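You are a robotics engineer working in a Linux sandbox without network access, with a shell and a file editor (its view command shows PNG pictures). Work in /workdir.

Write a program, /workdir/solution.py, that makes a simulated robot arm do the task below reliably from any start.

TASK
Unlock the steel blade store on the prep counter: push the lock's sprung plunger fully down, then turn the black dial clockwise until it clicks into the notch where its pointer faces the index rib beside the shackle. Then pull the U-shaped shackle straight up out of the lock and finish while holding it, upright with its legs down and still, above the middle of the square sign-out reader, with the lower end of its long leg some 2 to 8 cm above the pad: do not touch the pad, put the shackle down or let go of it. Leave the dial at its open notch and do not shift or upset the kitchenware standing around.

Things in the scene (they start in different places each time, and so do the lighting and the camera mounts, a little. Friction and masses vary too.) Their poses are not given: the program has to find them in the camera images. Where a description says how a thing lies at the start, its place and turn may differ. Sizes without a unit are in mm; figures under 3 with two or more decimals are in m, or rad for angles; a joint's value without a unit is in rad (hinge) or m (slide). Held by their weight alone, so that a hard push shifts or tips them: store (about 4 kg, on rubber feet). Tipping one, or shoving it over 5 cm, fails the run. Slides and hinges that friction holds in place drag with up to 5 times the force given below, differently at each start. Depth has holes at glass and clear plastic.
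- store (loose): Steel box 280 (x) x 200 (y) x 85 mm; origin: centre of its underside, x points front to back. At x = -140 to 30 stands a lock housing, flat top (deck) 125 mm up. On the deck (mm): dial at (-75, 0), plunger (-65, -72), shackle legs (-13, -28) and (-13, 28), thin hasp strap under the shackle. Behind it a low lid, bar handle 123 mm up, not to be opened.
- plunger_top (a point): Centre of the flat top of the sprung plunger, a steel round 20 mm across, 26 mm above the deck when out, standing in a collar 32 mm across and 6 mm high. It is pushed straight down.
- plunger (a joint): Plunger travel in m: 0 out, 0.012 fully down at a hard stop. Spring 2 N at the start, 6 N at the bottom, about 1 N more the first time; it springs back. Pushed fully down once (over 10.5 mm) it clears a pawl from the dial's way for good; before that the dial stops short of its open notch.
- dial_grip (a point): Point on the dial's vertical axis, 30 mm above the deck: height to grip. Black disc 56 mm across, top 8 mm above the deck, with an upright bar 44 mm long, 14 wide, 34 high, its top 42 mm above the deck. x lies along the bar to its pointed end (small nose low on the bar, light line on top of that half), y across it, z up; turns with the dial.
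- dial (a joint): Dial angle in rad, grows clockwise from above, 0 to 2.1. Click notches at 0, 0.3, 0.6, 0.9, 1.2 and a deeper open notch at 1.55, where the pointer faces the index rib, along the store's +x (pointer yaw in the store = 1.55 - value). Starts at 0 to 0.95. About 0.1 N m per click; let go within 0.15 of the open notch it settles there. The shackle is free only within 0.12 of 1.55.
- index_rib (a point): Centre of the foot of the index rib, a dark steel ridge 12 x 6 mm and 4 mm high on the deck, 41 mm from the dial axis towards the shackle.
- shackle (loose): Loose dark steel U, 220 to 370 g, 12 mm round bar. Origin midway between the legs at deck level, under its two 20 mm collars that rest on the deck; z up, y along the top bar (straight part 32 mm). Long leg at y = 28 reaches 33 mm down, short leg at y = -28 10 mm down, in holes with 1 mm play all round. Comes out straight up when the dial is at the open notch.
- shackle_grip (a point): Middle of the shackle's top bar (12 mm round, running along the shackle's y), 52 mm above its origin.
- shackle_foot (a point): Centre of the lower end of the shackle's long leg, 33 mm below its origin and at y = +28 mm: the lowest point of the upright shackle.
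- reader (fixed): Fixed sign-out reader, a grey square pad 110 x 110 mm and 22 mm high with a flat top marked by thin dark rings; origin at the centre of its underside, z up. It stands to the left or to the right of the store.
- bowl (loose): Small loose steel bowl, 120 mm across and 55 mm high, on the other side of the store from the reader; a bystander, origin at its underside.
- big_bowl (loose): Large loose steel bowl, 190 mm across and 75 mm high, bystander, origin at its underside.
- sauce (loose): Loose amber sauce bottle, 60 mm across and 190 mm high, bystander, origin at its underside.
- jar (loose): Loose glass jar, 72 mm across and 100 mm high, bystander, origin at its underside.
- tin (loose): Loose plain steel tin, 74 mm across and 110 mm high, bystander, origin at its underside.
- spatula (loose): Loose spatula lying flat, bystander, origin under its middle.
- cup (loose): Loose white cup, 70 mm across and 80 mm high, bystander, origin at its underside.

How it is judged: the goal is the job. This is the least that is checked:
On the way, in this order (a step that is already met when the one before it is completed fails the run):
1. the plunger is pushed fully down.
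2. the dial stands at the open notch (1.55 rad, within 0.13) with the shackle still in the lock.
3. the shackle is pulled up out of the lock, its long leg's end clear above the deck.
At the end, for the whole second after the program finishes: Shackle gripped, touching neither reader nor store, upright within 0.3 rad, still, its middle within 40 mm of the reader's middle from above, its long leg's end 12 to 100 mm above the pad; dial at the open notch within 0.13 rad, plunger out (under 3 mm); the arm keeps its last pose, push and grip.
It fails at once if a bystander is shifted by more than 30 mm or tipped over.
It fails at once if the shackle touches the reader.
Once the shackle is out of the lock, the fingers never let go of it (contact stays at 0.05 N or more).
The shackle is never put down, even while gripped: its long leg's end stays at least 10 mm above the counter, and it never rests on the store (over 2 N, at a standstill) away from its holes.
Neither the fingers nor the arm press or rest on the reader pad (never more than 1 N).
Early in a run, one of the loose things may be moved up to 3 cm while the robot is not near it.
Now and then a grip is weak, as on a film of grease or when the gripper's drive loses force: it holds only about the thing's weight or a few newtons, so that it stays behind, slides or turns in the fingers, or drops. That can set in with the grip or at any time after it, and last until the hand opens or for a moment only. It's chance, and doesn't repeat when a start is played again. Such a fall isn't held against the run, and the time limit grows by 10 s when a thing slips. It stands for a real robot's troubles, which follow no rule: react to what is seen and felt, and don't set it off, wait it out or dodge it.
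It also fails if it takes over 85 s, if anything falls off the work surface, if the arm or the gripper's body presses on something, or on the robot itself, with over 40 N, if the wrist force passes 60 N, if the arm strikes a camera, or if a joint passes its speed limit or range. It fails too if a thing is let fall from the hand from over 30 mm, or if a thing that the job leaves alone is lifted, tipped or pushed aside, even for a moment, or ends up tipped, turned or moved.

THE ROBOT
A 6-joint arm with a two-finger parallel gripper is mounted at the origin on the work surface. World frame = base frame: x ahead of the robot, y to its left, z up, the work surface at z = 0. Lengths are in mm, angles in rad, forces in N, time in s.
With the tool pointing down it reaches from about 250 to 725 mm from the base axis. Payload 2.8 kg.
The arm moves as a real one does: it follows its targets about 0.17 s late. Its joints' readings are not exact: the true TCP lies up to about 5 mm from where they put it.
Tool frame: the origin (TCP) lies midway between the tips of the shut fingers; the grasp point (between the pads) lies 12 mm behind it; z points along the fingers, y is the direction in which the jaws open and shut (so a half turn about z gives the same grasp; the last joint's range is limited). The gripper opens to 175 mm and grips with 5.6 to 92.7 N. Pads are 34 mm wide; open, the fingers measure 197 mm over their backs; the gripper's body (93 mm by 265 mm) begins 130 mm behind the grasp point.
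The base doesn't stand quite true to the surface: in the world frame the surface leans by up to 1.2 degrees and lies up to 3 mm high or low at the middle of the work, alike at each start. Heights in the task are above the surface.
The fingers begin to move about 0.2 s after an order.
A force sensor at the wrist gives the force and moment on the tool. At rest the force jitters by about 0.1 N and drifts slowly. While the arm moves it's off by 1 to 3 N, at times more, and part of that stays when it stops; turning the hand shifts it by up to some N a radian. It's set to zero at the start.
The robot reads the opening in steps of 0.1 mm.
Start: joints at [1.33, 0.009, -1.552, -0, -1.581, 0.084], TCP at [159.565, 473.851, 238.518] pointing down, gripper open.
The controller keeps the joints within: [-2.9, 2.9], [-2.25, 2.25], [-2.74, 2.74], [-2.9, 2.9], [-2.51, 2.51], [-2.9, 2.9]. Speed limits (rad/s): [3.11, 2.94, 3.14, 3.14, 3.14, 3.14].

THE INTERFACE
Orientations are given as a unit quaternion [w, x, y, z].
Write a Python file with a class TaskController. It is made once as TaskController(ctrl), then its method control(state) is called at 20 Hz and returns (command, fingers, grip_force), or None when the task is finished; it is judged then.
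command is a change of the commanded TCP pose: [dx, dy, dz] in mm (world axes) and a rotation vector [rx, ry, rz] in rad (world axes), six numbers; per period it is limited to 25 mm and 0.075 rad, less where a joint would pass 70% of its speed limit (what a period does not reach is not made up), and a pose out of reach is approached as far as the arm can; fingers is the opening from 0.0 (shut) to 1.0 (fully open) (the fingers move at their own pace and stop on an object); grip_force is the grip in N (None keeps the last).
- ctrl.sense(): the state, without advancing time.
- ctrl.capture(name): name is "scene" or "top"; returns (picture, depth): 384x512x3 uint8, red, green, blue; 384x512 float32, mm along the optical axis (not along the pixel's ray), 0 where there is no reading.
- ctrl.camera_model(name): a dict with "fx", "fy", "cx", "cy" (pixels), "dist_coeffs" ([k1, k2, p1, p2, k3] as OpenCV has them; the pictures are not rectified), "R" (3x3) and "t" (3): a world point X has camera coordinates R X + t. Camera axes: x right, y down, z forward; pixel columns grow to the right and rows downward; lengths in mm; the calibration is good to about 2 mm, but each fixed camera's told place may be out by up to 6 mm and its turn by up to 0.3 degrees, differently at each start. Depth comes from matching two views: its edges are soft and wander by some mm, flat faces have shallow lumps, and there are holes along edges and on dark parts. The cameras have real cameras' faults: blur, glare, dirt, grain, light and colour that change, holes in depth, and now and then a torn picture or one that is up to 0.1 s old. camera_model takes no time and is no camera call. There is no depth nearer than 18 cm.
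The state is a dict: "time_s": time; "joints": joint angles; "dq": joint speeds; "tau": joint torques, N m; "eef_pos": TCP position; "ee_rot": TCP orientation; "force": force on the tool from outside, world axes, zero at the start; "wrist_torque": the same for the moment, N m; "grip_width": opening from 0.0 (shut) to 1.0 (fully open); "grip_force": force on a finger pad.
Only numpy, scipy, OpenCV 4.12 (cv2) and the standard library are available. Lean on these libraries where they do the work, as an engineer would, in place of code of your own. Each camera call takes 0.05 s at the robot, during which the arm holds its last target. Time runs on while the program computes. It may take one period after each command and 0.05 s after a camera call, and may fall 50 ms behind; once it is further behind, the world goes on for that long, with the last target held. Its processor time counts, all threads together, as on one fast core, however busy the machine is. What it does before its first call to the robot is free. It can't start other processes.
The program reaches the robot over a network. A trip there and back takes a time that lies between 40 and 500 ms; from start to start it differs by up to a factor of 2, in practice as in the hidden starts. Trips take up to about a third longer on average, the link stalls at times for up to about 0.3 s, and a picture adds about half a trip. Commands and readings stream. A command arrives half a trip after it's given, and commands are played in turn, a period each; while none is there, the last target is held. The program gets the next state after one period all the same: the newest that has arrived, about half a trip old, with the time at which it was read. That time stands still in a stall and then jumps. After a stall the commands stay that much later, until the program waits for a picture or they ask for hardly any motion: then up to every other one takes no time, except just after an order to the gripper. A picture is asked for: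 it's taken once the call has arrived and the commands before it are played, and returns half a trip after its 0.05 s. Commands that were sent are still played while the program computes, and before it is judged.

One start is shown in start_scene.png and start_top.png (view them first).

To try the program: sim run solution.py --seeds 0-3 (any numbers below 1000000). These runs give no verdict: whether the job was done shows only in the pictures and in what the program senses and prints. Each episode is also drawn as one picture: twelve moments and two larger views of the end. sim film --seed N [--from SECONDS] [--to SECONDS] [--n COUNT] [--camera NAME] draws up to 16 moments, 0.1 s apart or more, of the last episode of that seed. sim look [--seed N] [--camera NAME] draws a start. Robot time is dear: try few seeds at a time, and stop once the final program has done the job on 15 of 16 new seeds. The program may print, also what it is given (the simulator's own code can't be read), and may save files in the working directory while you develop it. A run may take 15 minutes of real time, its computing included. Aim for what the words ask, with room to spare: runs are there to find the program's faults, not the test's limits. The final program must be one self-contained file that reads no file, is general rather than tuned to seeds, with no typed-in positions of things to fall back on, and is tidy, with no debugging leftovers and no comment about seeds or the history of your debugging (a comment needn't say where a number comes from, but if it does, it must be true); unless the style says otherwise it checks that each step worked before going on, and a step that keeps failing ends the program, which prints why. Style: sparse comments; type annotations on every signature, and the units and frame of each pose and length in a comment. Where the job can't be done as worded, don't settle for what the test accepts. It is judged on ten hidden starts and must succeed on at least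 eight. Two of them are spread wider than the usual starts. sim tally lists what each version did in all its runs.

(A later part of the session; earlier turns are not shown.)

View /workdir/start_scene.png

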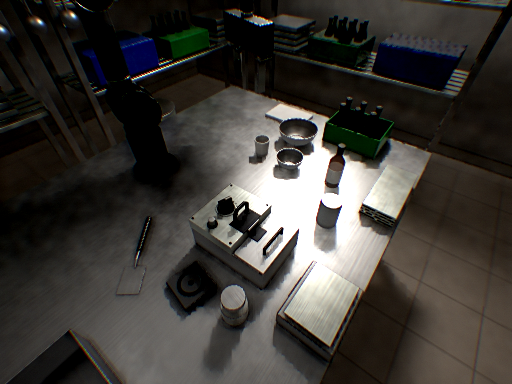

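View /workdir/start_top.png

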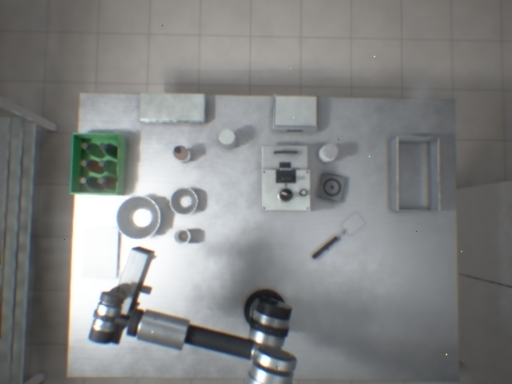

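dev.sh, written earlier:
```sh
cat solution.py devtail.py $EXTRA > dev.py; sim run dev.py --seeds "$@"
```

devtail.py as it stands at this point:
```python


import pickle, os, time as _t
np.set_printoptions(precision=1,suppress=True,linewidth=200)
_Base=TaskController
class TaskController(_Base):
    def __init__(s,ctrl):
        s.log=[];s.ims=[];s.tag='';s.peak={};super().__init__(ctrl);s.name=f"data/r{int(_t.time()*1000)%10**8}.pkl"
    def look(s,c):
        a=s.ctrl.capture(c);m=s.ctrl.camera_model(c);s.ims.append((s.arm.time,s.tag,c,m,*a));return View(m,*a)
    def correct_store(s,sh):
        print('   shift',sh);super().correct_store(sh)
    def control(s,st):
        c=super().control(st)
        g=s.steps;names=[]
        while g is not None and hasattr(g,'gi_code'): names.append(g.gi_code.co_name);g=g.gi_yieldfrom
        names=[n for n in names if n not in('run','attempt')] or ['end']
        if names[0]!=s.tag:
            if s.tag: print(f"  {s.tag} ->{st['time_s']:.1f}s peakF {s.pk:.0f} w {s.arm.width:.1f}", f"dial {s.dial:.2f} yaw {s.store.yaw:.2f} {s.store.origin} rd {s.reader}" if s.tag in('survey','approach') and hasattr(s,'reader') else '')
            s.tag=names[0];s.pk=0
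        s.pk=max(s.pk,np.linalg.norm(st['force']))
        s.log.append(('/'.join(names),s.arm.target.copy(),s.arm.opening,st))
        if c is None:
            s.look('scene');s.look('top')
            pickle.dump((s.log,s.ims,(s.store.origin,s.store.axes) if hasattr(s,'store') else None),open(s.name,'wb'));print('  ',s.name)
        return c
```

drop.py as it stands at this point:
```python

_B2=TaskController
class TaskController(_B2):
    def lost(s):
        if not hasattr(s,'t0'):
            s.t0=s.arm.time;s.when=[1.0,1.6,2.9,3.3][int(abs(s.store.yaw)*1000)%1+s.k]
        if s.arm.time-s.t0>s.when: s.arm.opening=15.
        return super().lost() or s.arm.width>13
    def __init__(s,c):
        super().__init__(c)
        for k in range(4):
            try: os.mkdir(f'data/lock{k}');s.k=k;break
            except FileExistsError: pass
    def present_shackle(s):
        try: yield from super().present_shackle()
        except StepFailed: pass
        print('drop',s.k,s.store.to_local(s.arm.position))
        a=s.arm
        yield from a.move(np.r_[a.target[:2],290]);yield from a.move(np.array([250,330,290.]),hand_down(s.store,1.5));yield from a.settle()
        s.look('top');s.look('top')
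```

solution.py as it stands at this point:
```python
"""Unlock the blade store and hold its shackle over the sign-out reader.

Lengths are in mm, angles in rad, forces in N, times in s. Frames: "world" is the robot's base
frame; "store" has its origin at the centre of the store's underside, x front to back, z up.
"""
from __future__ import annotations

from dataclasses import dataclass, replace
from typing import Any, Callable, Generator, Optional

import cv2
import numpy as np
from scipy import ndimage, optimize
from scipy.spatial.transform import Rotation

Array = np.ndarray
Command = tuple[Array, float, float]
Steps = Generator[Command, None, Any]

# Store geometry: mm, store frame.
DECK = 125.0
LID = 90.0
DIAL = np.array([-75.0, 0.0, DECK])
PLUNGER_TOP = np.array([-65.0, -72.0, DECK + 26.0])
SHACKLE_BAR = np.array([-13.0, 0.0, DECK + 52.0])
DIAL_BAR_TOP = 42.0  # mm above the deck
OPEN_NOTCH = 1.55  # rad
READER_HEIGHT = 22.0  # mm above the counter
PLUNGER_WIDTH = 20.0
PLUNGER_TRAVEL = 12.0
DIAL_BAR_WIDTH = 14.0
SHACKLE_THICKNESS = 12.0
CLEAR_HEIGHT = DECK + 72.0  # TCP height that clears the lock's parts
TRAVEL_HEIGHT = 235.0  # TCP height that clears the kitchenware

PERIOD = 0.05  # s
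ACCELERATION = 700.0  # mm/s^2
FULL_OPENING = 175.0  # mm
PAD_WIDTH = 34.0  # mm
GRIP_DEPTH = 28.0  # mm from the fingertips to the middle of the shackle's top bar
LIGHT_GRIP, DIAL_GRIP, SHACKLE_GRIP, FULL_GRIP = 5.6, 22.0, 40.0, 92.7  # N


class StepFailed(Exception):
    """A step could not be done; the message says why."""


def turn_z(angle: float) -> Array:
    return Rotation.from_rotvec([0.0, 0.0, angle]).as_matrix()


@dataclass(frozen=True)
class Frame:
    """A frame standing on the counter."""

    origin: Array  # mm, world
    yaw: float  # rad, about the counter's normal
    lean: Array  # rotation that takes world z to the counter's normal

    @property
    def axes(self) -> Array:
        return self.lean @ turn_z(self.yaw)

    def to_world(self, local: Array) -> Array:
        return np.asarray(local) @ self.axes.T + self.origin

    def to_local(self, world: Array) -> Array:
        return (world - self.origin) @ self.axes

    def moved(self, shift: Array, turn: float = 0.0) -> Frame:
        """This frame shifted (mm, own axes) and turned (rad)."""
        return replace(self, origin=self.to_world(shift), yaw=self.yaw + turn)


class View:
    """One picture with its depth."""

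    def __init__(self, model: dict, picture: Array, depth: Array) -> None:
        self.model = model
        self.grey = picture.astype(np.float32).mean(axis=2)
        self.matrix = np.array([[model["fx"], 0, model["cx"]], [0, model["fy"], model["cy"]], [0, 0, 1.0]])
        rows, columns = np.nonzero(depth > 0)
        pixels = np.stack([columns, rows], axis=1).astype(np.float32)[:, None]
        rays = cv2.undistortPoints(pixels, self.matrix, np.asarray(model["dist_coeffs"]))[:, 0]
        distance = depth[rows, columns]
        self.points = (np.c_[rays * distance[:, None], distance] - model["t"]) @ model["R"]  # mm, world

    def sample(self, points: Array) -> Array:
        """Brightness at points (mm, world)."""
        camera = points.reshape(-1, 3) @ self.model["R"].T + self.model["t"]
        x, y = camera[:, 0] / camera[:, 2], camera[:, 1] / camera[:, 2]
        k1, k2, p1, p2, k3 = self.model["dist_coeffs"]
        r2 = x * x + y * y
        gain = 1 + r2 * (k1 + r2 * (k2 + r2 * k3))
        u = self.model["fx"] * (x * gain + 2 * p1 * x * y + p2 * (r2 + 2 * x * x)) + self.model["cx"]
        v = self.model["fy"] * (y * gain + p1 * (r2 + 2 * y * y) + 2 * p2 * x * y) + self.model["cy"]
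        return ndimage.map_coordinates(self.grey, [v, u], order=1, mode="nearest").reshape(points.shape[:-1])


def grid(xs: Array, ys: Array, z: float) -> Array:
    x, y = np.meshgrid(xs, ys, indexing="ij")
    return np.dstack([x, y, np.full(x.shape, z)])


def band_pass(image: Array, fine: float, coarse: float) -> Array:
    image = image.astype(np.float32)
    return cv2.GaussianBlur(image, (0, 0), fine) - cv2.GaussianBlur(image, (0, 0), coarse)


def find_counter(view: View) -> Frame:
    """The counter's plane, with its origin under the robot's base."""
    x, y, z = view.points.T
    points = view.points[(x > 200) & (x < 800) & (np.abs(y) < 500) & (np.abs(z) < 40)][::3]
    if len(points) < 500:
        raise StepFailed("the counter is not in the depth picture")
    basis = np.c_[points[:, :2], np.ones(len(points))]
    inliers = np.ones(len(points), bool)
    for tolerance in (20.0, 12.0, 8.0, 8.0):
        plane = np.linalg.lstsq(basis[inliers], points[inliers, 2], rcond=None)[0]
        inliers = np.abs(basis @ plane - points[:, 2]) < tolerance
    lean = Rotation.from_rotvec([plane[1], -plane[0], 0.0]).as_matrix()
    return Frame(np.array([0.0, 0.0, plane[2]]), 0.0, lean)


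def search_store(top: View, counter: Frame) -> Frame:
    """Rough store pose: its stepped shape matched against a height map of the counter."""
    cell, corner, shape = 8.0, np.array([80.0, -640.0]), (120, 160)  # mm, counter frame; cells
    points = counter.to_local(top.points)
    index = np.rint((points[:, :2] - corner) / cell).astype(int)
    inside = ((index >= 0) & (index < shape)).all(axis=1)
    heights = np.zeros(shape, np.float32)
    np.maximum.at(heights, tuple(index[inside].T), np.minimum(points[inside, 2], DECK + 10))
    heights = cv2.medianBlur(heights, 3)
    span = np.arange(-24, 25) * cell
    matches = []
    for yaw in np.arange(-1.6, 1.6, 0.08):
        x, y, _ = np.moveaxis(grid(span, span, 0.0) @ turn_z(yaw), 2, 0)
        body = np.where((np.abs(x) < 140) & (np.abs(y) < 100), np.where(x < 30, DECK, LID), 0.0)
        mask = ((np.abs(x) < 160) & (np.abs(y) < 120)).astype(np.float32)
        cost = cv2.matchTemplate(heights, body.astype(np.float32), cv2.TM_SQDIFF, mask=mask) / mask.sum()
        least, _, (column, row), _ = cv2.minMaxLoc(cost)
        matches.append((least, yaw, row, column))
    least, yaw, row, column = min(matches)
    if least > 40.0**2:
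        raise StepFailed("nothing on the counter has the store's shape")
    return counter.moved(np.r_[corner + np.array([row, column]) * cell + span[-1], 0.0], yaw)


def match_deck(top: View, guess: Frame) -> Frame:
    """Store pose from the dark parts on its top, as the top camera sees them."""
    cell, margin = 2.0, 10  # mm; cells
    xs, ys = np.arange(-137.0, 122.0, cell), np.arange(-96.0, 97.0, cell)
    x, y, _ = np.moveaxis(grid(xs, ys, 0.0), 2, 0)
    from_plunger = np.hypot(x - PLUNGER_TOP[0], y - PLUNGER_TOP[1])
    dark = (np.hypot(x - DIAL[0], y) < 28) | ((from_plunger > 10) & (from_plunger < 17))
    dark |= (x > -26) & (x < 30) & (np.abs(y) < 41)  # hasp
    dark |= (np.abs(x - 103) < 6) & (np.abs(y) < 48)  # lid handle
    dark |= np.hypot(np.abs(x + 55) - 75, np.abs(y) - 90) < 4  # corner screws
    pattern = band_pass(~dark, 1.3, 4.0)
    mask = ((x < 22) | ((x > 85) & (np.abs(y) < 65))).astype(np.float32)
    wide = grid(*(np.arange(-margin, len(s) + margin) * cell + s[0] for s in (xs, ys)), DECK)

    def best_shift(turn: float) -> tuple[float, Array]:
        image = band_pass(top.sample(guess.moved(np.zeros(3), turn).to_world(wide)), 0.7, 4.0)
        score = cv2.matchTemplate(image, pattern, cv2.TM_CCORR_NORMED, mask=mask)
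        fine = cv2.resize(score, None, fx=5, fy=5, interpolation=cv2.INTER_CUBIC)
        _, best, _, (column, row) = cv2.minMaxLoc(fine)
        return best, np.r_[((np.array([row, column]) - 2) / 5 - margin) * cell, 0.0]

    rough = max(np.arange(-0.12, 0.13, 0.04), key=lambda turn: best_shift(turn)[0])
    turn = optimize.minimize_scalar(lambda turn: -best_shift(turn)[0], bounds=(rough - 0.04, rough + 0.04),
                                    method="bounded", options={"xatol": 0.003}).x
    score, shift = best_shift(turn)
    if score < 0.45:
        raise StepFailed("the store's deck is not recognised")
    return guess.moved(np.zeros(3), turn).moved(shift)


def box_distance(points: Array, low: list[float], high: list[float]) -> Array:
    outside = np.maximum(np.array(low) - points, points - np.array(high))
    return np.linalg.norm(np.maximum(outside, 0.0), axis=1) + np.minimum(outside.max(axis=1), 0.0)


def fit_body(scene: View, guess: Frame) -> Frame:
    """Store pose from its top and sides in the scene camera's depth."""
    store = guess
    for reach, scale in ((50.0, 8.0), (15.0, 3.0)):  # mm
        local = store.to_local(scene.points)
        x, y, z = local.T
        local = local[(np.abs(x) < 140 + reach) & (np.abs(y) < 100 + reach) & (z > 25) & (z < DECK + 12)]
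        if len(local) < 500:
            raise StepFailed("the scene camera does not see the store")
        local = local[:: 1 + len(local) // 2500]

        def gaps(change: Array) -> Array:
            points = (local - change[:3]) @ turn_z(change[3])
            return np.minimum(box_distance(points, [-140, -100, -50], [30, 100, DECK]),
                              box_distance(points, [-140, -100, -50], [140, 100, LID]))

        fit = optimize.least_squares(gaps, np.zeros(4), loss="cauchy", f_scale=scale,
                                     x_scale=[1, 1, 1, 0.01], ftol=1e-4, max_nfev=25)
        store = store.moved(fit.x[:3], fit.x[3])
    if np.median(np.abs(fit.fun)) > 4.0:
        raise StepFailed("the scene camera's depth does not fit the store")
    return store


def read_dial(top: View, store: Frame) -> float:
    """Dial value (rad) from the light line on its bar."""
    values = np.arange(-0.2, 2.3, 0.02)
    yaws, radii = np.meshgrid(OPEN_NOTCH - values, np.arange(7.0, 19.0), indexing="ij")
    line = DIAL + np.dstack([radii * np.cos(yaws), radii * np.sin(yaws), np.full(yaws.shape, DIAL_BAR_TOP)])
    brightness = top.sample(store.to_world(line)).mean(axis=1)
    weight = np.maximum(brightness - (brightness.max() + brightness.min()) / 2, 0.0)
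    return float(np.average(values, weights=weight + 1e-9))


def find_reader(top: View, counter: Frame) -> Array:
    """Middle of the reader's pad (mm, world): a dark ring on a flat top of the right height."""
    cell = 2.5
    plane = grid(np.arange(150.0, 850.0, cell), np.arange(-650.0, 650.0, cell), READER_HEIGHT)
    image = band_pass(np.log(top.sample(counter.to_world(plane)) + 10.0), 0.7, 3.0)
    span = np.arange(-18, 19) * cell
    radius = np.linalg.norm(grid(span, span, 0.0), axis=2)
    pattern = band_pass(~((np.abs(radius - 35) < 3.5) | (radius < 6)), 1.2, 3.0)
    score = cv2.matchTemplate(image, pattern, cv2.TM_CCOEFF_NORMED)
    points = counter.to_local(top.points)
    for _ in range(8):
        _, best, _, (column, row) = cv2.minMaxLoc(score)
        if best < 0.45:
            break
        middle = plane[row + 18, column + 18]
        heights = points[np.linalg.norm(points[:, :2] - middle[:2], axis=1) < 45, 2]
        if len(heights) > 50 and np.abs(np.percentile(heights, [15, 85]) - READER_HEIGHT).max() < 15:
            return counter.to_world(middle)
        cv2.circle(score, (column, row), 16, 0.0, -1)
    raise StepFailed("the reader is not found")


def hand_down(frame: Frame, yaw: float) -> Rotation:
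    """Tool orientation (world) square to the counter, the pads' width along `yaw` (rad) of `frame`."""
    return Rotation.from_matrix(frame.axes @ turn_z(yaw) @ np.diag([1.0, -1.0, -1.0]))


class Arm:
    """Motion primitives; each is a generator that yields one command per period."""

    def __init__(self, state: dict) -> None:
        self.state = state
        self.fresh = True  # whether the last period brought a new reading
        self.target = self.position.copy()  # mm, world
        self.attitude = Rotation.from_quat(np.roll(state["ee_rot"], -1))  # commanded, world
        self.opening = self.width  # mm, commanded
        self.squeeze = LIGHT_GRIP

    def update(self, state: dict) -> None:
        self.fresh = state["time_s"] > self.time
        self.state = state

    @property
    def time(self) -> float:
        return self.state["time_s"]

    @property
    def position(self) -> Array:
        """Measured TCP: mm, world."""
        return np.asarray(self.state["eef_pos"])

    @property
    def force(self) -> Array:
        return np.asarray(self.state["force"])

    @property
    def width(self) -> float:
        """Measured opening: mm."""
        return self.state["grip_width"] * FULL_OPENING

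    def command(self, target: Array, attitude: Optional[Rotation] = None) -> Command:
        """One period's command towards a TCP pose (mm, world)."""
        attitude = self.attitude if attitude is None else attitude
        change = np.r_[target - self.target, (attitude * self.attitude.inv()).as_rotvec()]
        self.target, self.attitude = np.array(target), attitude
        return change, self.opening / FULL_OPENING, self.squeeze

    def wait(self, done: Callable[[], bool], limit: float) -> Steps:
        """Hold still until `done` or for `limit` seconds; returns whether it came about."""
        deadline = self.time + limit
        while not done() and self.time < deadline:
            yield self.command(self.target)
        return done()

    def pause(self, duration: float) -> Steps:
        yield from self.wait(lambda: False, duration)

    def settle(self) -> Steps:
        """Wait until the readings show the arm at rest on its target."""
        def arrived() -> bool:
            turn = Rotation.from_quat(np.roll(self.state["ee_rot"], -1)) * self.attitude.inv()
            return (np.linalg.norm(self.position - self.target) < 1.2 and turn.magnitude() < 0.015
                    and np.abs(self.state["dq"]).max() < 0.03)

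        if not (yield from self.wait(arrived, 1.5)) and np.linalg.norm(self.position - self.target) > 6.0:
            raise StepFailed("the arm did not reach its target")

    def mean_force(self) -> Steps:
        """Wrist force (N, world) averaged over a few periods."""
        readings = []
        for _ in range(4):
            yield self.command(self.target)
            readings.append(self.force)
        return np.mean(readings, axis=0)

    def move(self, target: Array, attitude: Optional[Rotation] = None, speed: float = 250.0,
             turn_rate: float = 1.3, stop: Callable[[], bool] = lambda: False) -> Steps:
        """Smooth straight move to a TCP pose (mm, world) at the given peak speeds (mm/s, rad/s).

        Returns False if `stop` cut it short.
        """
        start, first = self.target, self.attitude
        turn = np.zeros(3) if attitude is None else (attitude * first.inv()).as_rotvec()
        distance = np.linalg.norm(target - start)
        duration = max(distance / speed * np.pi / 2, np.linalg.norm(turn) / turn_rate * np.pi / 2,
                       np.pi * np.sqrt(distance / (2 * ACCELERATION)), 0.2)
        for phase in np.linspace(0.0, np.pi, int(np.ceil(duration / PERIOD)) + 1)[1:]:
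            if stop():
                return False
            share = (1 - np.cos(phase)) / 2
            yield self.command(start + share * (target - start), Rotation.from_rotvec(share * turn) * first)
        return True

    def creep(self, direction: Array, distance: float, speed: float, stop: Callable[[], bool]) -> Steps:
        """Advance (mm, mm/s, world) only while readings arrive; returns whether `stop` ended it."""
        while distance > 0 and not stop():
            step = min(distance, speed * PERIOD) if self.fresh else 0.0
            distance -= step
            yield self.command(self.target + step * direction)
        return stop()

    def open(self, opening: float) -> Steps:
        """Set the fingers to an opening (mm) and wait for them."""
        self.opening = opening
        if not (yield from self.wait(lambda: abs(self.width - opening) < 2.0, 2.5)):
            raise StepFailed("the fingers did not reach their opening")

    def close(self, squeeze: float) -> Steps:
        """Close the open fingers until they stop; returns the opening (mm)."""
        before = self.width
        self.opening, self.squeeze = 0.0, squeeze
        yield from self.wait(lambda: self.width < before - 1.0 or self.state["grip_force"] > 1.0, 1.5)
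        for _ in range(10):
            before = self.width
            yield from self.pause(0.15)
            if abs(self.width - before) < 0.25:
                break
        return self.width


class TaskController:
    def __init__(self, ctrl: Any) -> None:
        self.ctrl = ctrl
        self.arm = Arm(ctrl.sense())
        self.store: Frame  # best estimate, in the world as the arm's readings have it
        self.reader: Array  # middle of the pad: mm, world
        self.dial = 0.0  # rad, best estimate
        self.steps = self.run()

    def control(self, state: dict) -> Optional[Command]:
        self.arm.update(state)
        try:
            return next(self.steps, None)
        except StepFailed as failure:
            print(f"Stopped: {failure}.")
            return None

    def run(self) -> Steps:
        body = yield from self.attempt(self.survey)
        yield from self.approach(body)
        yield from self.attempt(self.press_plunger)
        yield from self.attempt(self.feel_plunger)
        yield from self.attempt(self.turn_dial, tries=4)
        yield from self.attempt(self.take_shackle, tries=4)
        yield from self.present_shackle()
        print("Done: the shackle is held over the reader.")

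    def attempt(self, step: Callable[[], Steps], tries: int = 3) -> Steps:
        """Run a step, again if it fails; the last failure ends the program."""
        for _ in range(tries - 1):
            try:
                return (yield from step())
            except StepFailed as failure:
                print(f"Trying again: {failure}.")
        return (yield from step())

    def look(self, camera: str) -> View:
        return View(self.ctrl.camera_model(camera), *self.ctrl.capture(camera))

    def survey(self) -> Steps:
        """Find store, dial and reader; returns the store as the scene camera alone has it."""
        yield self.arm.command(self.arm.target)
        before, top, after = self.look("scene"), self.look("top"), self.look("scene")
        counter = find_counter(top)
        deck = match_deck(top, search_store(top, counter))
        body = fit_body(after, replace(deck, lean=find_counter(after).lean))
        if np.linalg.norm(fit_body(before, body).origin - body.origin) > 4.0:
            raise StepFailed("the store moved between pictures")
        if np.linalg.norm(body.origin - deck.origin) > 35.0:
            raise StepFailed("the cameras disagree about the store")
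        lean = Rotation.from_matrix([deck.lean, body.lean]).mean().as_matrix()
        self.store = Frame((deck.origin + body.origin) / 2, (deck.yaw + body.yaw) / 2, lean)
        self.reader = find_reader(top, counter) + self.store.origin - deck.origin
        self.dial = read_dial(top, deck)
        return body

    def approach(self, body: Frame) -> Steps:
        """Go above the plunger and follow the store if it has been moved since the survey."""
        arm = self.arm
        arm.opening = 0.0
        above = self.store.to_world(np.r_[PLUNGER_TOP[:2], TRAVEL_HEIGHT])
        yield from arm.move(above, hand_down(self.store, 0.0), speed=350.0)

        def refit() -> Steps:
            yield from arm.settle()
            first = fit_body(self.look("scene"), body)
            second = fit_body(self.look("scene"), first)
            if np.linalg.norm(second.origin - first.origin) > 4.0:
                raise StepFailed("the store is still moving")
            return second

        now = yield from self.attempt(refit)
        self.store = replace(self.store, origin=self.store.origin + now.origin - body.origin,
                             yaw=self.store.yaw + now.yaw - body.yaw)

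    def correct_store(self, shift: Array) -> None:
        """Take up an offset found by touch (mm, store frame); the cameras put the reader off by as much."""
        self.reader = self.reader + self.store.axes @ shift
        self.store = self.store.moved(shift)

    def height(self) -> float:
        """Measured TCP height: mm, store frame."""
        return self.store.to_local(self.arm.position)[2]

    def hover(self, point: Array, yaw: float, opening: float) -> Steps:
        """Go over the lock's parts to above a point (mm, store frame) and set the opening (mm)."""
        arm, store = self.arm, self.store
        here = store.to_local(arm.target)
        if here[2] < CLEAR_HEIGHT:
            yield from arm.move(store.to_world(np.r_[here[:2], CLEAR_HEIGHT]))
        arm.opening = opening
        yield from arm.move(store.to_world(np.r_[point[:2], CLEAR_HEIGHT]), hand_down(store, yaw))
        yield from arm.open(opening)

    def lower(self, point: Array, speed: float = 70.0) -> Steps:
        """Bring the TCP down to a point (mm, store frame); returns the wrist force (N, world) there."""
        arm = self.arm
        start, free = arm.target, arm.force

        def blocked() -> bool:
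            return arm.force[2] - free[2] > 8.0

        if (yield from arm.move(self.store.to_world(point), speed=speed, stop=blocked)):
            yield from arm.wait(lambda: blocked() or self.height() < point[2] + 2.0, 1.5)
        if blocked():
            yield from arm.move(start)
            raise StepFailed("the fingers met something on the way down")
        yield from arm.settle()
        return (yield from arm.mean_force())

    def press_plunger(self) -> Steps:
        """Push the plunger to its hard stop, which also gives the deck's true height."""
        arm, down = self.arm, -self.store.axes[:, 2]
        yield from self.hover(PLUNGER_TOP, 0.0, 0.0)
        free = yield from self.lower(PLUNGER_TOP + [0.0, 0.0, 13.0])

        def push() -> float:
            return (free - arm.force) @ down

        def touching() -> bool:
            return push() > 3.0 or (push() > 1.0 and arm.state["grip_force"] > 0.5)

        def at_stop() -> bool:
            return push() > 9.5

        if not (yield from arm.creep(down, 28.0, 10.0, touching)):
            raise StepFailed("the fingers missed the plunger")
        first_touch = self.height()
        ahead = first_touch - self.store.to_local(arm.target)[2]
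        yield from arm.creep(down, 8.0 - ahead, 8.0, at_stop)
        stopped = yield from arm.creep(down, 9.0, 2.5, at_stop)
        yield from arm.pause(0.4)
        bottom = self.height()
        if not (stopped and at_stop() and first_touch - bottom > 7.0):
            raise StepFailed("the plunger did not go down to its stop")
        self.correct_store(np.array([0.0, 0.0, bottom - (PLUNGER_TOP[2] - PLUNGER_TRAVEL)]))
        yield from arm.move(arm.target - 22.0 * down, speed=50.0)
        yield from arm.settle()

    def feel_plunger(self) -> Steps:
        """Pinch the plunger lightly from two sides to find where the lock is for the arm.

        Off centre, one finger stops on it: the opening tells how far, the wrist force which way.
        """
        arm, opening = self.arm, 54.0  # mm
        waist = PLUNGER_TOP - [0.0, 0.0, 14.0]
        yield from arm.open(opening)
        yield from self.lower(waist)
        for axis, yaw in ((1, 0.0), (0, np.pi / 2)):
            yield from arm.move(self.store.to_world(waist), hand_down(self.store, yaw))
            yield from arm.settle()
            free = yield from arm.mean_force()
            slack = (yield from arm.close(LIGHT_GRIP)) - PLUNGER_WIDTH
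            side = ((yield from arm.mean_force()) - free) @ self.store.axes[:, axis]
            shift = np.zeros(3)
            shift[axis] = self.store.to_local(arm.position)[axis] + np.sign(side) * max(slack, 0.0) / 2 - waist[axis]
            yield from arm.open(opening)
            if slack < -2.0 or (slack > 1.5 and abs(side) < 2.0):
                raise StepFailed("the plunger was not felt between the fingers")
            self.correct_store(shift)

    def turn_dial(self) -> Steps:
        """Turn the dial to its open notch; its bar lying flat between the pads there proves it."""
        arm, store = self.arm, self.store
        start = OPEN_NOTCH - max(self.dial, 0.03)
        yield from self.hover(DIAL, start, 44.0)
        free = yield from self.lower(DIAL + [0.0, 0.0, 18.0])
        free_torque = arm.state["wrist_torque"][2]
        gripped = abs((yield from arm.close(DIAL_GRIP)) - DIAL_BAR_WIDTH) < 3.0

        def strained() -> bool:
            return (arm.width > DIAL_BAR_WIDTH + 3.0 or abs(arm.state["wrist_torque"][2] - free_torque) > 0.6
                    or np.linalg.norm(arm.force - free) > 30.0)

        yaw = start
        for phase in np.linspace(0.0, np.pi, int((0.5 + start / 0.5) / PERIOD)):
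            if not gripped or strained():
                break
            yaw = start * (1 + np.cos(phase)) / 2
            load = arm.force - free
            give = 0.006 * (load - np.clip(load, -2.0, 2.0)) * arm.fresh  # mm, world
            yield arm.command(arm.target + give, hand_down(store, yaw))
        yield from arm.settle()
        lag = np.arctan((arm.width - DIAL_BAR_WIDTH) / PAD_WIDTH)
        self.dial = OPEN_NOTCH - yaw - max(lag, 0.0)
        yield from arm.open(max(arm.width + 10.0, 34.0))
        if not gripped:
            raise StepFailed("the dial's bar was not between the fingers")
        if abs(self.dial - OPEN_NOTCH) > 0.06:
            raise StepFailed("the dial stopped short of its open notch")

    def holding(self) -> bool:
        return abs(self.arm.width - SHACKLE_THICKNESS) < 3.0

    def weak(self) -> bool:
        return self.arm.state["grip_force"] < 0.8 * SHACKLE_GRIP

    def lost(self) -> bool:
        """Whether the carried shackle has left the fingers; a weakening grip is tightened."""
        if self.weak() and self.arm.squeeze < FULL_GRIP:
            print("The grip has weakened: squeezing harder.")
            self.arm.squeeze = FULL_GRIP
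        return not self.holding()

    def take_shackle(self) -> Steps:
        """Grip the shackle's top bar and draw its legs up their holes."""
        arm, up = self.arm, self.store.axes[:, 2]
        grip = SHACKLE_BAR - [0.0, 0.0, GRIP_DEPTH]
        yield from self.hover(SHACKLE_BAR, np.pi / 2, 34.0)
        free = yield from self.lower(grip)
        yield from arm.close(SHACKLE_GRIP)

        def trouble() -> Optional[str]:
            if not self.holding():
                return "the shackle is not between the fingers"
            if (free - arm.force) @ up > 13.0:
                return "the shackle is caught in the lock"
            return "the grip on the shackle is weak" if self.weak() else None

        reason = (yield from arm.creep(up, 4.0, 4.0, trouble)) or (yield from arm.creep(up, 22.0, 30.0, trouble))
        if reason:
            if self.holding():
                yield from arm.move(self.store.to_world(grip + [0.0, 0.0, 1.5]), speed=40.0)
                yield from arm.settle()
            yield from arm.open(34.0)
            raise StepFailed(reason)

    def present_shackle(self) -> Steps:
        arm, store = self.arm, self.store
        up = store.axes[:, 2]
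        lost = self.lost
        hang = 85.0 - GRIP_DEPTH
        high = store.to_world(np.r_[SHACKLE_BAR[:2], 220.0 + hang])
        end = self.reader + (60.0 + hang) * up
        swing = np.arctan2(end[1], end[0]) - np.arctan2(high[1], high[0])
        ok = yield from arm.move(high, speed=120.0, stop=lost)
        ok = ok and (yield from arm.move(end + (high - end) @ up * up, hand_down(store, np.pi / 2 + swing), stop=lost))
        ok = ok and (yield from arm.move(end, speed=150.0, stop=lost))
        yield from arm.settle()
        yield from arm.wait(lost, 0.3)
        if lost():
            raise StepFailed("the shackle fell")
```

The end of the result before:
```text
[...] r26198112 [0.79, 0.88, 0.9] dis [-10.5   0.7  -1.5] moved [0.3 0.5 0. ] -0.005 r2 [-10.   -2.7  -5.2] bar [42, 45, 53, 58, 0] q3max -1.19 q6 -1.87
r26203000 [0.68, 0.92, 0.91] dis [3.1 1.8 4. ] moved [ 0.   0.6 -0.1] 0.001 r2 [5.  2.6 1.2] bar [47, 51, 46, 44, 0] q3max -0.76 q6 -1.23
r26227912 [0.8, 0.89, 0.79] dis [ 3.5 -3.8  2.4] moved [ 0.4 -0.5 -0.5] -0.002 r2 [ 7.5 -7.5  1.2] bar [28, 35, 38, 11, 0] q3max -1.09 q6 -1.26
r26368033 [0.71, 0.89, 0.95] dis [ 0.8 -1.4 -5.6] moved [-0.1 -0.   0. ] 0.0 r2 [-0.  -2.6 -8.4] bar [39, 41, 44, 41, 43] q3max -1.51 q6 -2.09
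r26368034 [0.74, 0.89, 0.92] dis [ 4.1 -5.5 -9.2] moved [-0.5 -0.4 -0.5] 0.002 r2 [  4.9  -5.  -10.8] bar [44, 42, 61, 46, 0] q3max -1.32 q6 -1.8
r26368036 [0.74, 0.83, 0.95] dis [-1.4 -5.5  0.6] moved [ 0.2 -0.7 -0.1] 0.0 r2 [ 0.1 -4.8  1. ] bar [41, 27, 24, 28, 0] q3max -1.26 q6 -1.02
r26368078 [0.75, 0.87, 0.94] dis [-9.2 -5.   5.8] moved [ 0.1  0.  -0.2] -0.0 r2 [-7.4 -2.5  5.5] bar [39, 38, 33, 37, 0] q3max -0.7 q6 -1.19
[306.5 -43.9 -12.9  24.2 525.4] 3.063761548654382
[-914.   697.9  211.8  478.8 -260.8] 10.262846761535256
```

```bash
cd /workdir; python3 - <<'E'
s=open('solution.py').read()
def rep(a,b):
    global s
    assert s.count(a)==1,a
    s=s.replace(a,b)
rep('GRIP_DEPTH = 28.0','GRIP_DEPTH = 18.0')
rep('''SHACKLE_THICKNESS = 12.0
''','''SHACKLE_THICKNESS = 12.0
SHACKLE_LENGTH = 85.0  # from the middle of the top bar to the long leg's end
''')
rep('''TRAVEL_HEIGHT = 235.0  # TCP height that clears the kitchenware
''','''TRAVEL_HEIGHT = 225.0  # clears the kitchenware
''')
rep('''FULL_OPENING = 175.0  # mm
''','''HIGH_REACH = 700.0  # mm from the base axis, at carrying height
SHOW_HEIGHT = 55.0  # mm from the reader's pad to the long leg's end
FULL_OPENING = 175.0  # mm
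''')
rep('''    """One picture with its depth."""''','''    """One picture with its depth (mm along the optical axis)."""''')
rep('''def grid(xs: Array, ys: Array, z: float) -> Array:
''','''def grid(xs: Array, ys: Array, z: float) -> Array:
    """Points of a level plane (mm, in the caller's frame)."""
''')
rep('''def box_distance(points: Array, low: list[float], high: list[float]) -> Array:
''','''def box_distance(points: Array, low: list[float], high: list[float]) -> Array:
    """Signed distance (mm) to a box given by its corners, in the points' frame."""
''')
rep('''    def best_shift(turn: float) -> tuple[float, Array]:
''','''    def best_shift(turn: float) -> tuple[float, Array]:
        """Score and shift (mm, store frame) of the best match at this turn (rad) from the guess."""
''')
rep('''    rough = max(np.arange(-0.12, 0.13, 0.04), key=lambda turn: best_shift(turn)[0])
    turn = optimize.minimize_scalar(lambda turn: -best_shift(turn)[0], bounds=(rough - 0.04, rough + 0.04),
                                    method="bounded", options={"xatol": 0.003}).x
''','''    def mismatch(turn: float) -> float:
        return -best_shift(turn)[0]

    rough = min(np.arange(-0.12, 0.13, 0.04), key=mismatch)
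    turn = optimize.minimize_scalar(mismatch, bounds=(rough - 0.04, rough + 0.04),
                                    method="bounded", options={"xatol": 0.003}).x
''')
rep('''"""Dial value (rad) from the light line on its bar."""
    values = np.arange(-0.2, 2.3, 0.02)''','''"""The locked dial's value (rad) from the light line on its bar."""
    values = np.arange(-0.4, 1.4, 0.02)''')
i=s.index('def find_reader');j=s.index('def hand_down')
s=s[:i]+'''def find_reader(view: View, counter: Frame) -> Optional[Array]:
    """Middle of the reader's pad (mm, world): a dark ring on a flat top of the right height."""
    cell, half = 2.5, 18  # mm; cells
    plane = grid(np.arange(150.0, 850.0, cell), np.arange(-650.0, 650.0, cell), READER_HEIGHT)
    image = band_pass(np.log(view.sample(counter.to_world(plane)) + 10.0), 0.7, 3.0)
    span = np.arange(-half, half + 1) * cell
    radius = np.linalg.norm(grid(span, span, 0.0), axis=2)
    pattern = band_pass(~((np.abs(radius - 35) < 3.5) | (radius < 6)), 1.2, 3.0)
    score = cv2.matchTemplate(image, pattern, cv2.TM_CCOEFF_NORMED)
    points = counter.to_local(view.points)
    for _ in range(8):
        _, best, _, (column, row) = cv2.minMaxLoc(score)
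        if best < 0.5:
            break
        middle = plane[row + half, column + half]
        heights = points[np.linalg.norm(points[:, :2] - middle[:2], axis=1) < 45, 2]
        if len(heights) > 50 and np.abs(np.percentile(heights, [15, 85]) - READER_HEIGHT).max() < 15:
            return counter.to_world(middle)
        cv2.circle(score, (column, row), half, 0.0, -1)
    return None


def shackle_stands(scene: View, store: Frame) -> bool:
    """Whether the shackle's top bar is seen in its place on the lock."""
    offsets = np.abs(store.to_local(scene.points) - SHACKLE_BAR)  # mm, store frame
    return np.count_nonzero((offsets < [12.0, 30.0, 14.0]).all(axis=1)) >= 10


def never() -> bool:
    return False


'''+s[j:]
rep('''        yield from self.wait(lambda: False, duration)''','''        yield from self.wait(never, duration)''')
rep('stop: Callable[[], bool] = lambda: False','stop: Callable[[], bool] = never')
rep('''            raise StepFailed("the arm did not reach its target")''','''            self.target = self.position.copy()  # what the arm could not reach is not made up
            raise StepFailed("the arm did not reach its target")''')
rep('''speed: float, stop: Callable[[], bool]) -> Steps:
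        """Advance (mm, mm/s, world) only while readings arrive; returns whether `stop` ended it."""''','''speed: float, stop: Callable[[], Any]) -> Steps:
        """Advance (mm, mm/s, world), only while readings arrive, until `stop`; returns its last answer."""''')
rep('''        self.opening = opening
        if not (yield from self.wait(lambda: abs(self.width - opening) < 2.0, 2.5)):''','''        def reached() -> bool:
            return abs(self.width - opening) < 2.0

        self.opening = opening
        if not (yield from self.wait(reached, 2.5)):''')
rep('''        before = self.width
        self.opening, self.squeeze = 0.0, squeeze
        yield from self.wait(lambda: self.width < before - 1.0 or self.state["grip_force"] > 1.0, 1.5)
''','''        def started() -> bool:
            return self.width < before - 1.0 or self.pad_force > 1.0

        before = self.width
        self.opening, self.squeeze = 0.0, squeeze
        yield from self.wait(started, 1.5)
''')
rep('''    @property
    def width(self)''','''    @property
    def pad_force(self) -> float:
        return self.state["grip_force"]

    @property
    def width(self)''')
s=s[:s.index('class TaskController')]+'''class TaskController:
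    def __init__(self, ctrl: Any) -> None:
        self.ctrl = ctrl
        self.arm = Arm(ctrl.sense())
        self.store: Frame  # best estimate, in the world as the arm's readings have it
        self.seen_store: Frame  # in the world as the scene camera has it
        self.reader: Array  # middle of the pad: mm, world
        self.dial: float  # rad
        self.steps = self.run()

    def control(self, state: dict) -> Optional[Command]:
        self.arm.update(state)
        try:
            return next(self.steps, None)
        except StepFailed as failure:
            print(f"Stopped: {failure}.")
            return None

    def run(self) -> Steps:
        yield from self.attempt(self.survey, tries=5)
        yield from self.approach()
        yield from self.attempt(self.press_plunger)
        yield from self.attempt(self.feel_plunger)
        yield from self.attempt(self.turn_dial, tries=4)
        for _ in range(3):
            yield from self.attempt(self.take_shackle, tries=4)
            if (yield from self.carry_shackle()):
                print("Done: the shackle is held over the reader.")
                return
            if not any(shackle_stands(self.look("scene"), self.seen_store) for _ in range(3)):
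                raise StepFailed("the shackle slipped out of the fingers and fell away from its holes")
            print("Trying again: the shackle slipped back into its holes.")
        raise StepFailed("the shackle keeps slipping out of the fingers")

    def attempt(self, step: Callable[[], Steps], tries: int = 3) -> Steps:
        """Run a step, again if it fails; the last failure ends the program."""
        for _ in range(tries - 1):
            try:
                return (yield from step())
            except StepFailed as failure:
                print(f"Trying again: {failure}.")
        return (yield from step())

    def look(self, camera: str) -> View:
        return View(self.ctrl.camera_model(camera), *self.ctrl.capture(camera))

    def survey(self) -> Steps:
        """Find store, dial and reader; the two cameras' errors are averaged."""
        yield self.arm.command(self.arm.target)
        before, top, scene = self.look("scene"), self.look("top"), self.look("scene")
        top_counter, scene_counter = find_counter(top), find_counter(scene)
        deck = match_deck(top, search_store(top, top_counter))
        body = fit_body(scene, replace(deck, lean=scene_counter.lean))
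        if np.linalg.norm(fit_body(before, body).origin - body.origin) > 4.0:
            raise StepFailed("the store moved between pictures")
        if np.linalg.norm(body.origin - deck.origin) > 35.0:
            raise StepFailed("the cameras disagree about the store")
        lean = Rotation.from_matrix([deck.lean, body.lean]).mean().as_matrix()
        self.store = Frame((deck.origin + body.origin) / 2, (deck.yaw + body.yaw) / 2, lean)
        self.seen_store = body
        self.dial = float(np.clip(read_dial(top, deck), 0.0, 1.0))
        for view, counter, store in ((top, top_counter, deck), (scene, scene_counter, body)):
            reader = find_reader(view, counter)
            if reader is not None:
                self.reader = reader + self.store.origin - store.origin
                return
        raise StepFailed("the reader is not found")

    def approach(self) -> Steps:
        self.arm.opening = 0.0
        above = self.store.to_world(np.r_[PLUNGER_TOP[:2], TRAVEL_HEIGHT])
        yield from self.arm.move(above, hand_down(self.store, 0.0), speed=350.0)

    def follow_store(self) -> bool:
        """Look at the store again and take up any move; returns whether it has moved."""
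        old = self.seen_store
        new = fit_body(self.look("scene"), old)
        if np.linalg.norm(new.origin - old.origin) < 3.0 and abs(new.yaw - old.yaw) < 0.025:
            return False
        self.store = replace(self.store, origin=self.store.origin + new.origin - old.origin,
                             yaw=self.store.yaw + new.yaw - old.yaw)
        self.seen_store = new
        return True

    def correct_store(self, shift: Array) -> None:
        """Take up an offset found by touch (mm, store frame); the cameras put the reader off by as much."""
        self.reader = self.reader + self.store.axes @ shift
        self.store = self.store.moved(shift)

    def height(self) -> float:
        """Measured TCP height: mm, store frame."""
        return self.store.to_local(self.arm.position)[2]

    def hover(self, point: Array, yaw: float, opening: float) -> Steps:
        """Go over the lock's parts to above a point (mm, store frame) and set the opening (mm)."""
        arm, store = self.arm, self.store
        here = store.to_local(arm.target)
        if here[2] < CLEAR_HEIGHT - 1.0:
            yield from arm.move(store.to_world(np.r_[here[:2], CLEAR_HEIGHT]))
        arm.opening = opening
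        yield from arm.move(store.to_world(np.r_[point[:2], CLEAR_HEIGHT]), hand_down(store, yaw))
        yield from arm.open(opening)

    def lower(self, point: Array, speed: float = 70.0) -> Steps:
        """Bring the TCP down to a point (mm, store frame); returns the wrist force (N, world) there."""
        arm = self.arm
        start, free = arm.target, arm.force

        def blocked() -> bool:
            return arm.force[2] - free[2] > 8.0

        def ended() -> bool:
            return blocked() or self.height() < point[2] + 2.0

        if (yield from arm.move(self.store.to_world(point), speed=speed, stop=blocked)):
            yield from arm.wait(ended, 1.5)
        if blocked():
            yield from arm.move(start)
            raise StepFailed("the fingers met something on the way down")
        yield from arm.settle()
        return (yield from arm.mean_force())

    def press_plunger(self) -> Steps:
        """Push the plunger to its hard stop, which also gives the deck's true height."""
        arm, down = self.arm, -self.store.axes[:, 2]
        yield from self.hover(PLUNGER_TOP, 0.0, 0.0)
        if self.follow_store():
            yield from self.hover(PLUNGER_TOP, 0.0, 0.0)
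        free = yield from self.lower(PLUNGER_TOP + [0.0, 0.0, 12.0])
        if self.follow_store():
            raise StepFailed("the store has been moved")

        def push() -> float:
            return (free - arm.force) @ down

        def touching() -> bool:
            return push() > 4.0 or (push() > 0.8 and arm.pad_force > 0.5)

        def at_stop() -> bool:
            return push() > 13.0 or (push() > 9.0 and arm.pad_force > 4.4)

        if not (yield from arm.creep(down, 32.0, 10.0, touching)):
            raise StepFailed("the fingers missed the plunger")
        first_touch = self.height()
        ahead = first_touch - self.store.to_local(arm.target)[2]
        yield from arm.creep(down, 8.0 - ahead, 8.0, at_stop)
        stopped = yield from arm.creep(down, 10.0, 2.5, at_stop)
        yield from arm.pause(0.4)
        bottom = self.height()
        if not (stopped and first_touch - bottom > 6.0):
            raise StepFailed("the plunger did not go down to its stop")
        self.correct_store(np.array([0.0, 0.0, bottom - (PLUNGER_TOP[2] - PLUNGER_TRAVEL)]))
        yield from arm.move(arm.target - 22.0 * down, speed=50.0)
        yield from arm.settle()

    def feel_plunger(self) -> Steps:
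        """Pinch the plunger lightly from two sides to find where the lock is for the arm.

        Off centre, one finger stops on it: the opening tells how far, the wrist force which way.
        """
        arm, opening = self.arm, 54.0  # mm
        waist = PLUNGER_TOP - [0.0, 0.0, 14.0]  # mm, store frame
        yield from arm.open(opening)
        yield from self.lower(waist)
        for axis, yaw in ((1, 0.0), (0, np.pi / 2)):
            yield from arm.move(self.store.to_world(waist), hand_down(self.store, yaw))
            yield from arm.settle()
            free = yield from arm.mean_force()
            slack = (yield from arm.close(LIGHT_GRIP)) - PLUNGER_WIDTH
            side = ((yield from arm.mean_force()) - free) @ self.store.axes[:, axis]
            centre = self.store.to_local(arm.position)[axis] + np.sign(side) * max(slack, 0.0) / 2
            yield from arm.open(opening)
            if slack < -2.0 or (slack > 1.5 and abs(side) < 2.0):
                raise StepFailed("the plunger was not felt between the fingers")
            self.correct_store(np.eye(3)[axis] * (centre - waist[axis]))

    def turn_dial(self) -> Steps:
        """Turn the dial to its open notch; its bar lying flat between the pads there proves it."""
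        arm, store = self.arm, self.store
        start = OPEN_NOTCH - max(self.dial, 0.03)  # pointer yaw: rad, store frame
        yield from self.hover(DIAL, start, 44.0)
        free = yield from self.lower(DIAL + [0.0, 0.0, 18.0])
        free_torque = arm.state["wrist_torque"][2]
        if abs((yield from arm.close(DIAL_GRIP)) - DIAL_BAR_WIDTH) > 3.0:
            yield from arm.open(50.0)
            raise StepFailed("the dial's bar did not lie between the fingers")

        def jammed() -> bool:
            return abs(arm.state["wrist_torque"][2] - free_torque) > 0.5

        yaw = start
        for phase in np.linspace(0.0, np.pi, int((0.5 + start / 0.5) / PERIOD)):
            load = arm.force - free
            if jammed() or arm.width > DIAL_BAR_WIDTH + 3.0 or np.linalg.norm(load) > 30.0:
                break
            yaw = start * (1 + np.cos(phase)) / 2
            give = 0.006 * (load - np.clip(load, -2.0, 2.0)) * arm.fresh  # yields to the dial's axis: mm, world
            yield arm.command(arm.target + give, hand_down(store, yaw))
        yield from arm.settle()
        on_pawl = jammed()
        lag = np.arctan(max(arm.width - DIAL_BAR_WIDTH, 0.0) / PAD_WIDTH)
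        self.dial = OPEN_NOTCH - yaw - lag
        yield from arm.open(max(arm.width + 10.0, 34.0))
        if abs(self.dial - OPEN_NOTCH) > 0.06:
            if on_pawl:
                yield from self.press_plunger()
            raise StepFailed("the dial stopped short of its open notch")

    def holding(self) -> bool:
        return abs(self.arm.width - SHACKLE_THICKNESS) < 3.0

    def weak(self) -> bool:
        return self.arm.pad_force < 0.8 * SHACKLE_GRIP

    def lost(self) -> bool:
        """Whether the carried shackle has left the fingers; a grip that weakens is tightened."""
        if self.holding() and self.weak() and self.arm.squeeze < FULL_GRIP:
            print("The grip has weakened: squeezing harder.")
            self.arm.squeeze = FULL_GRIP
        return not self.holding()

    def take_shackle(self) -> Steps:
        """Grip the shackle's top bar and draw it up, as far as the long leg is still in its hole."""
        arm, up = self.arm, self.store.axes[:, 2]
        grip = SHACKLE_BAR - [0.0, 0.0, GRIP_DEPTH]  # mm, store frame
        yield from self.hover(SHACKLE_BAR, np.pi / 2, 34.0)
        free = yield from self.lower(grip, speed=50.0)
        yield from arm.close(SHACKLE_GRIP)

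        def caught() -> bool:
            return (free - arm.force) @ up > 13.0

        def seated() -> bool:
            return (arm.force - free) @ up > 3.0 or not self.holding()

        def trouble() -> Optional[str]:
            if not self.holding():
                return "the shackle is not between the fingers"
            if caught():
                return "the shackle is caught in the lock"
            return "the grip on the shackle is weak" if self.weak() else None

        reason = (yield from arm.creep(up, 5.0, 4.0, trouble)) or (yield from arm.creep(up, 21.0, 30.0, trouble))
        if reason:
            locked = caught()
            yield from arm.creep(-up, self.store.to_local(arm.target)[2] - grip[2], 7.0, seated)
            yield from arm.open(34.0)
            if locked:
                yield from self.turn_dial()
            raise StepFailed(reason)

    def carry_shackle(self) -> Steps:
        """Lift the shackle straight out and hold it over the reader; returns whether it is still held."""
        arm, store, up = self.arm, self.store, self.store.axes[:, 2]
        hang = SHACKLE_LENGTH - GRIP_DEPTH  # mm from the TCP to the long leg's end
        # TCP waypoints: mm, world.
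        high = store.to_world(np.r_[SHACKLE_BAR[:2], TRAVEL_HEIGHT + hang])
        end = self.reader + (SHOW_HEIGHT + hang) * up
        over = end + (high - end) @ up * up
        over[:2] *= min(1.0, HIGH_REACH / np.linalg.norm(over[:2]))
        # Turning with the base keeps the last joint inside its range.
        attitude = hand_down(store, np.pi / 2 + np.arctan2(end[1], end[0]) - np.arctan2(high[1], high[0]))

        def arrive() -> Steps:
            if (yield from arm.move(end, speed=150.0, stop=self.lost)):
                yield from arm.wait(self.lost, 0.4)
                yield from arm.settle()

        yield from arm.move(high, speed=130.0, stop=self.lost)
        yield from arm.move(over, attitude, stop=self.lost)
        yield from self.attempt(arrive)
        return not self.lost()
'''
open('solution.py','w').write(s)
d=open('devtail.py').read().replace("s.tag in('survey','approach')","s.tag in('approach',)").replace("    def correct_store","""    def follow_store(s):
        o=s.store.origin;r=super().follow_store()
        if r: print('   MOVED',s.arm.time,s.store.origin-o)
        return r
    def correct_store""")
open('devtail.py','w').write(d)
E
rmdir data/lock*; cat > fault.py <<'E'

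_B2=TaskController
class TaskController(_B2):
    def __init__(s,c):
        super().__init__(c);s.once=True
        for k in range(4):
            try: os.mkdir(f'data/lock{k}');s.k=k;break
            except FileExistsError: pass
        print('FAULT',['plunger not pressed','dial left short + store estimate 28 mm off','drop over holes','false weak reading in holes'][s.k])
    def press_plunger(s):
        if s.k==0 and s.once:
            s.once=False;s.store=s.store.moved([0,0,-4.]);yield from s.hover(PLUNGER_TOP,0,0);return
        yield from super().press_plunger()
    def approach(s):
        if s.k==1: s.store=s.store.moved([-20,20,0]);s.seen_store=s.seen_store.moved([-20,20,0])
        yield from super().approach()
    def turn_dial(s):
        if s.k==1 and s.once:
            s.once=False;st=s.store;s.store=st.moved(DIAL,.35).moved(-DIAL);s.dial+=.35
            yield from super().turn_dial();s.store=st;return
        yield from super().turn_dial()
    def lost(s):
        if s.k==2 and s.once and s.arm.opening==0 and s.height()>185: s.arm.opening=16.;s.once=False
        return super().lost()
    def weak(s):
        if s.k==3 and s.once and s.height()>170: s.n=getattr(s,'n',0)+1;s.once=s.n<2;return True
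        return super().weak()
E
EXTRA=fault.py sh dev.sh 16-19 | grep -v -e drawn -e survey
```

```text
seed 16: ran (50.47 s, 0.26 s of it while the program computed)
  peaks (forces smoothed over 0.04 s; joint_speed as a share of its limit): {'wrist_N': 16.46, 'joint_speed': 0.42}
  printed:
    FAULT drop over holes
      approach ->3.5s peakF 3 w 0.5 dial 0.16 yaw -0.29 [505.6   7.9   2.1] rd [547.4 426.8  15.5]
       shift [ 0.  0. -2.]
      press_plunger ->11.9s peakF 18 w 0.5 
       shift [0.  0.9 0. ]
       shift [-1. -0. -0.]
      feel_plunger ->19.7s peakF 5 w 53.2 
      turn_dial ->29.0s peakF 11 w 32.8 
      take_shackle ->35.9s peakF 4 w 11.3 
    The grip has weakened: squeezing harder.
    Trying again: the shackle slipped back into its holes.
      carry_shackle ->36.7s peakF 4 w 15.4 
      take_shackle ->42.2s peakF 4 w 11.3 
    Done: the shackle is held over the reader.
      carry_shackle ->48.6s peakF 5 w 11.3 
       data/r26570060.pkl
seed 17: ran (49.31 s, 0.28 s of it while the program computed)
  peaks (forces smoothed over 0.04 s; joint_speed as a share of its limit): {'wrist_N': 15.42, 'joint_speed': 0.45}
  printed:
    FAULT plunger not pressed
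      approach ->3.7s peakF 3 w 0.5 dial 0.58 yaw -0.09 [598.    6.4   2.3] rd [ 437.1 -419.2   35.7]
      press_plunger ->4.2s peakF 3 w 0.5 
       shift [-0.  -3.4 -0. ]
       shift [1.4 0.  0. ]
      feel_plunger ->12.8s peakF 13 w 52.1 
       shift [ 0.   0.  -2.2]
    Trying again: the dial stopped short of its open notch.
      turn_dial ->34.3s peakF 16 w 32.2 
      take_shackle ->41.2s peakF 4 w 11.3 
    Done: the shackle is held over the reader.
      carry_shackle ->47.4s peakF 4 w 11.3 
       data/r26570031.pkl
seed 18: ran (52.67 s, 0.33 s of it while the program computed)
  peaks (forces smoothed over 0.04 s; joint_speed as a share of its limit): {'wrist_N': 22.06, 'joint_speed': 0.42}
  printed:
    FAULT dial left short + store estimate 28 mm off
      approach ->3.3s peakF 4 w 0.5 dial 0.36 yaw -0.30 [512.1  23.6  -3.6] rd [ 662.7 -260.7   24.3]
       MOVED 3.7833 [ 13.5 -24.7   0.3]
       shift [0.  0.  4.2]
      press_plunger ->11.4s peakF 15 w 0.5 
       shift [-0.  -2.9 -0. ]
       shift [-3.6 -0.  -0. ]
      feel_plunger ->19.3s peakF 13 w 52.7 
      turn_dial ->26.1s peakF 8 w 32.8 
    Trying again: the shackle is caught in the lock.
      take_shackle ->45.6s peakF 22 w 11.3 
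    Done: the shackle is held over the reader.
      carry_shackle ->50.8s peakF 4 w 11.3 
       data/r26570032.pkl
seed 19: ran (52.04 s, 0.29 s of it while the program computed)
  peaks (forces smoothed over 0.04 s; joint_speed as a share of its limit): {'wrist_N': 15.81, 'joint_speed': 0.42}
  printed:
    FAULT false weak reading in holes
      approach ->3.7s peakF 5 w 0.5 dial 0.29 yaw -0.30 [612.9  54.3   5.7] rd [ 531.8 -401.5   33.9]
       shift [ 0.   0.  -6.4]
      press_plunger ->12.7s peakF 16 w 0.5 
       shift [-0.  -3.5 -0. ]
       shift [-1.3 -0.  -0. ]
      feel_plunger ->20.7s peakF 16 w 52.1 
      turn_dial ->28.6s peakF 12 w 33.3 
    Trying again: the grip on the shackle is weak.
      take_shackle ->43.9s peakF 4 w 11.3 
    Done: the shackle is held over the reader.
      carry_shackle ->50.1s peakF 5 w 11.3 
       data/r26570075.pkl
4 run
```

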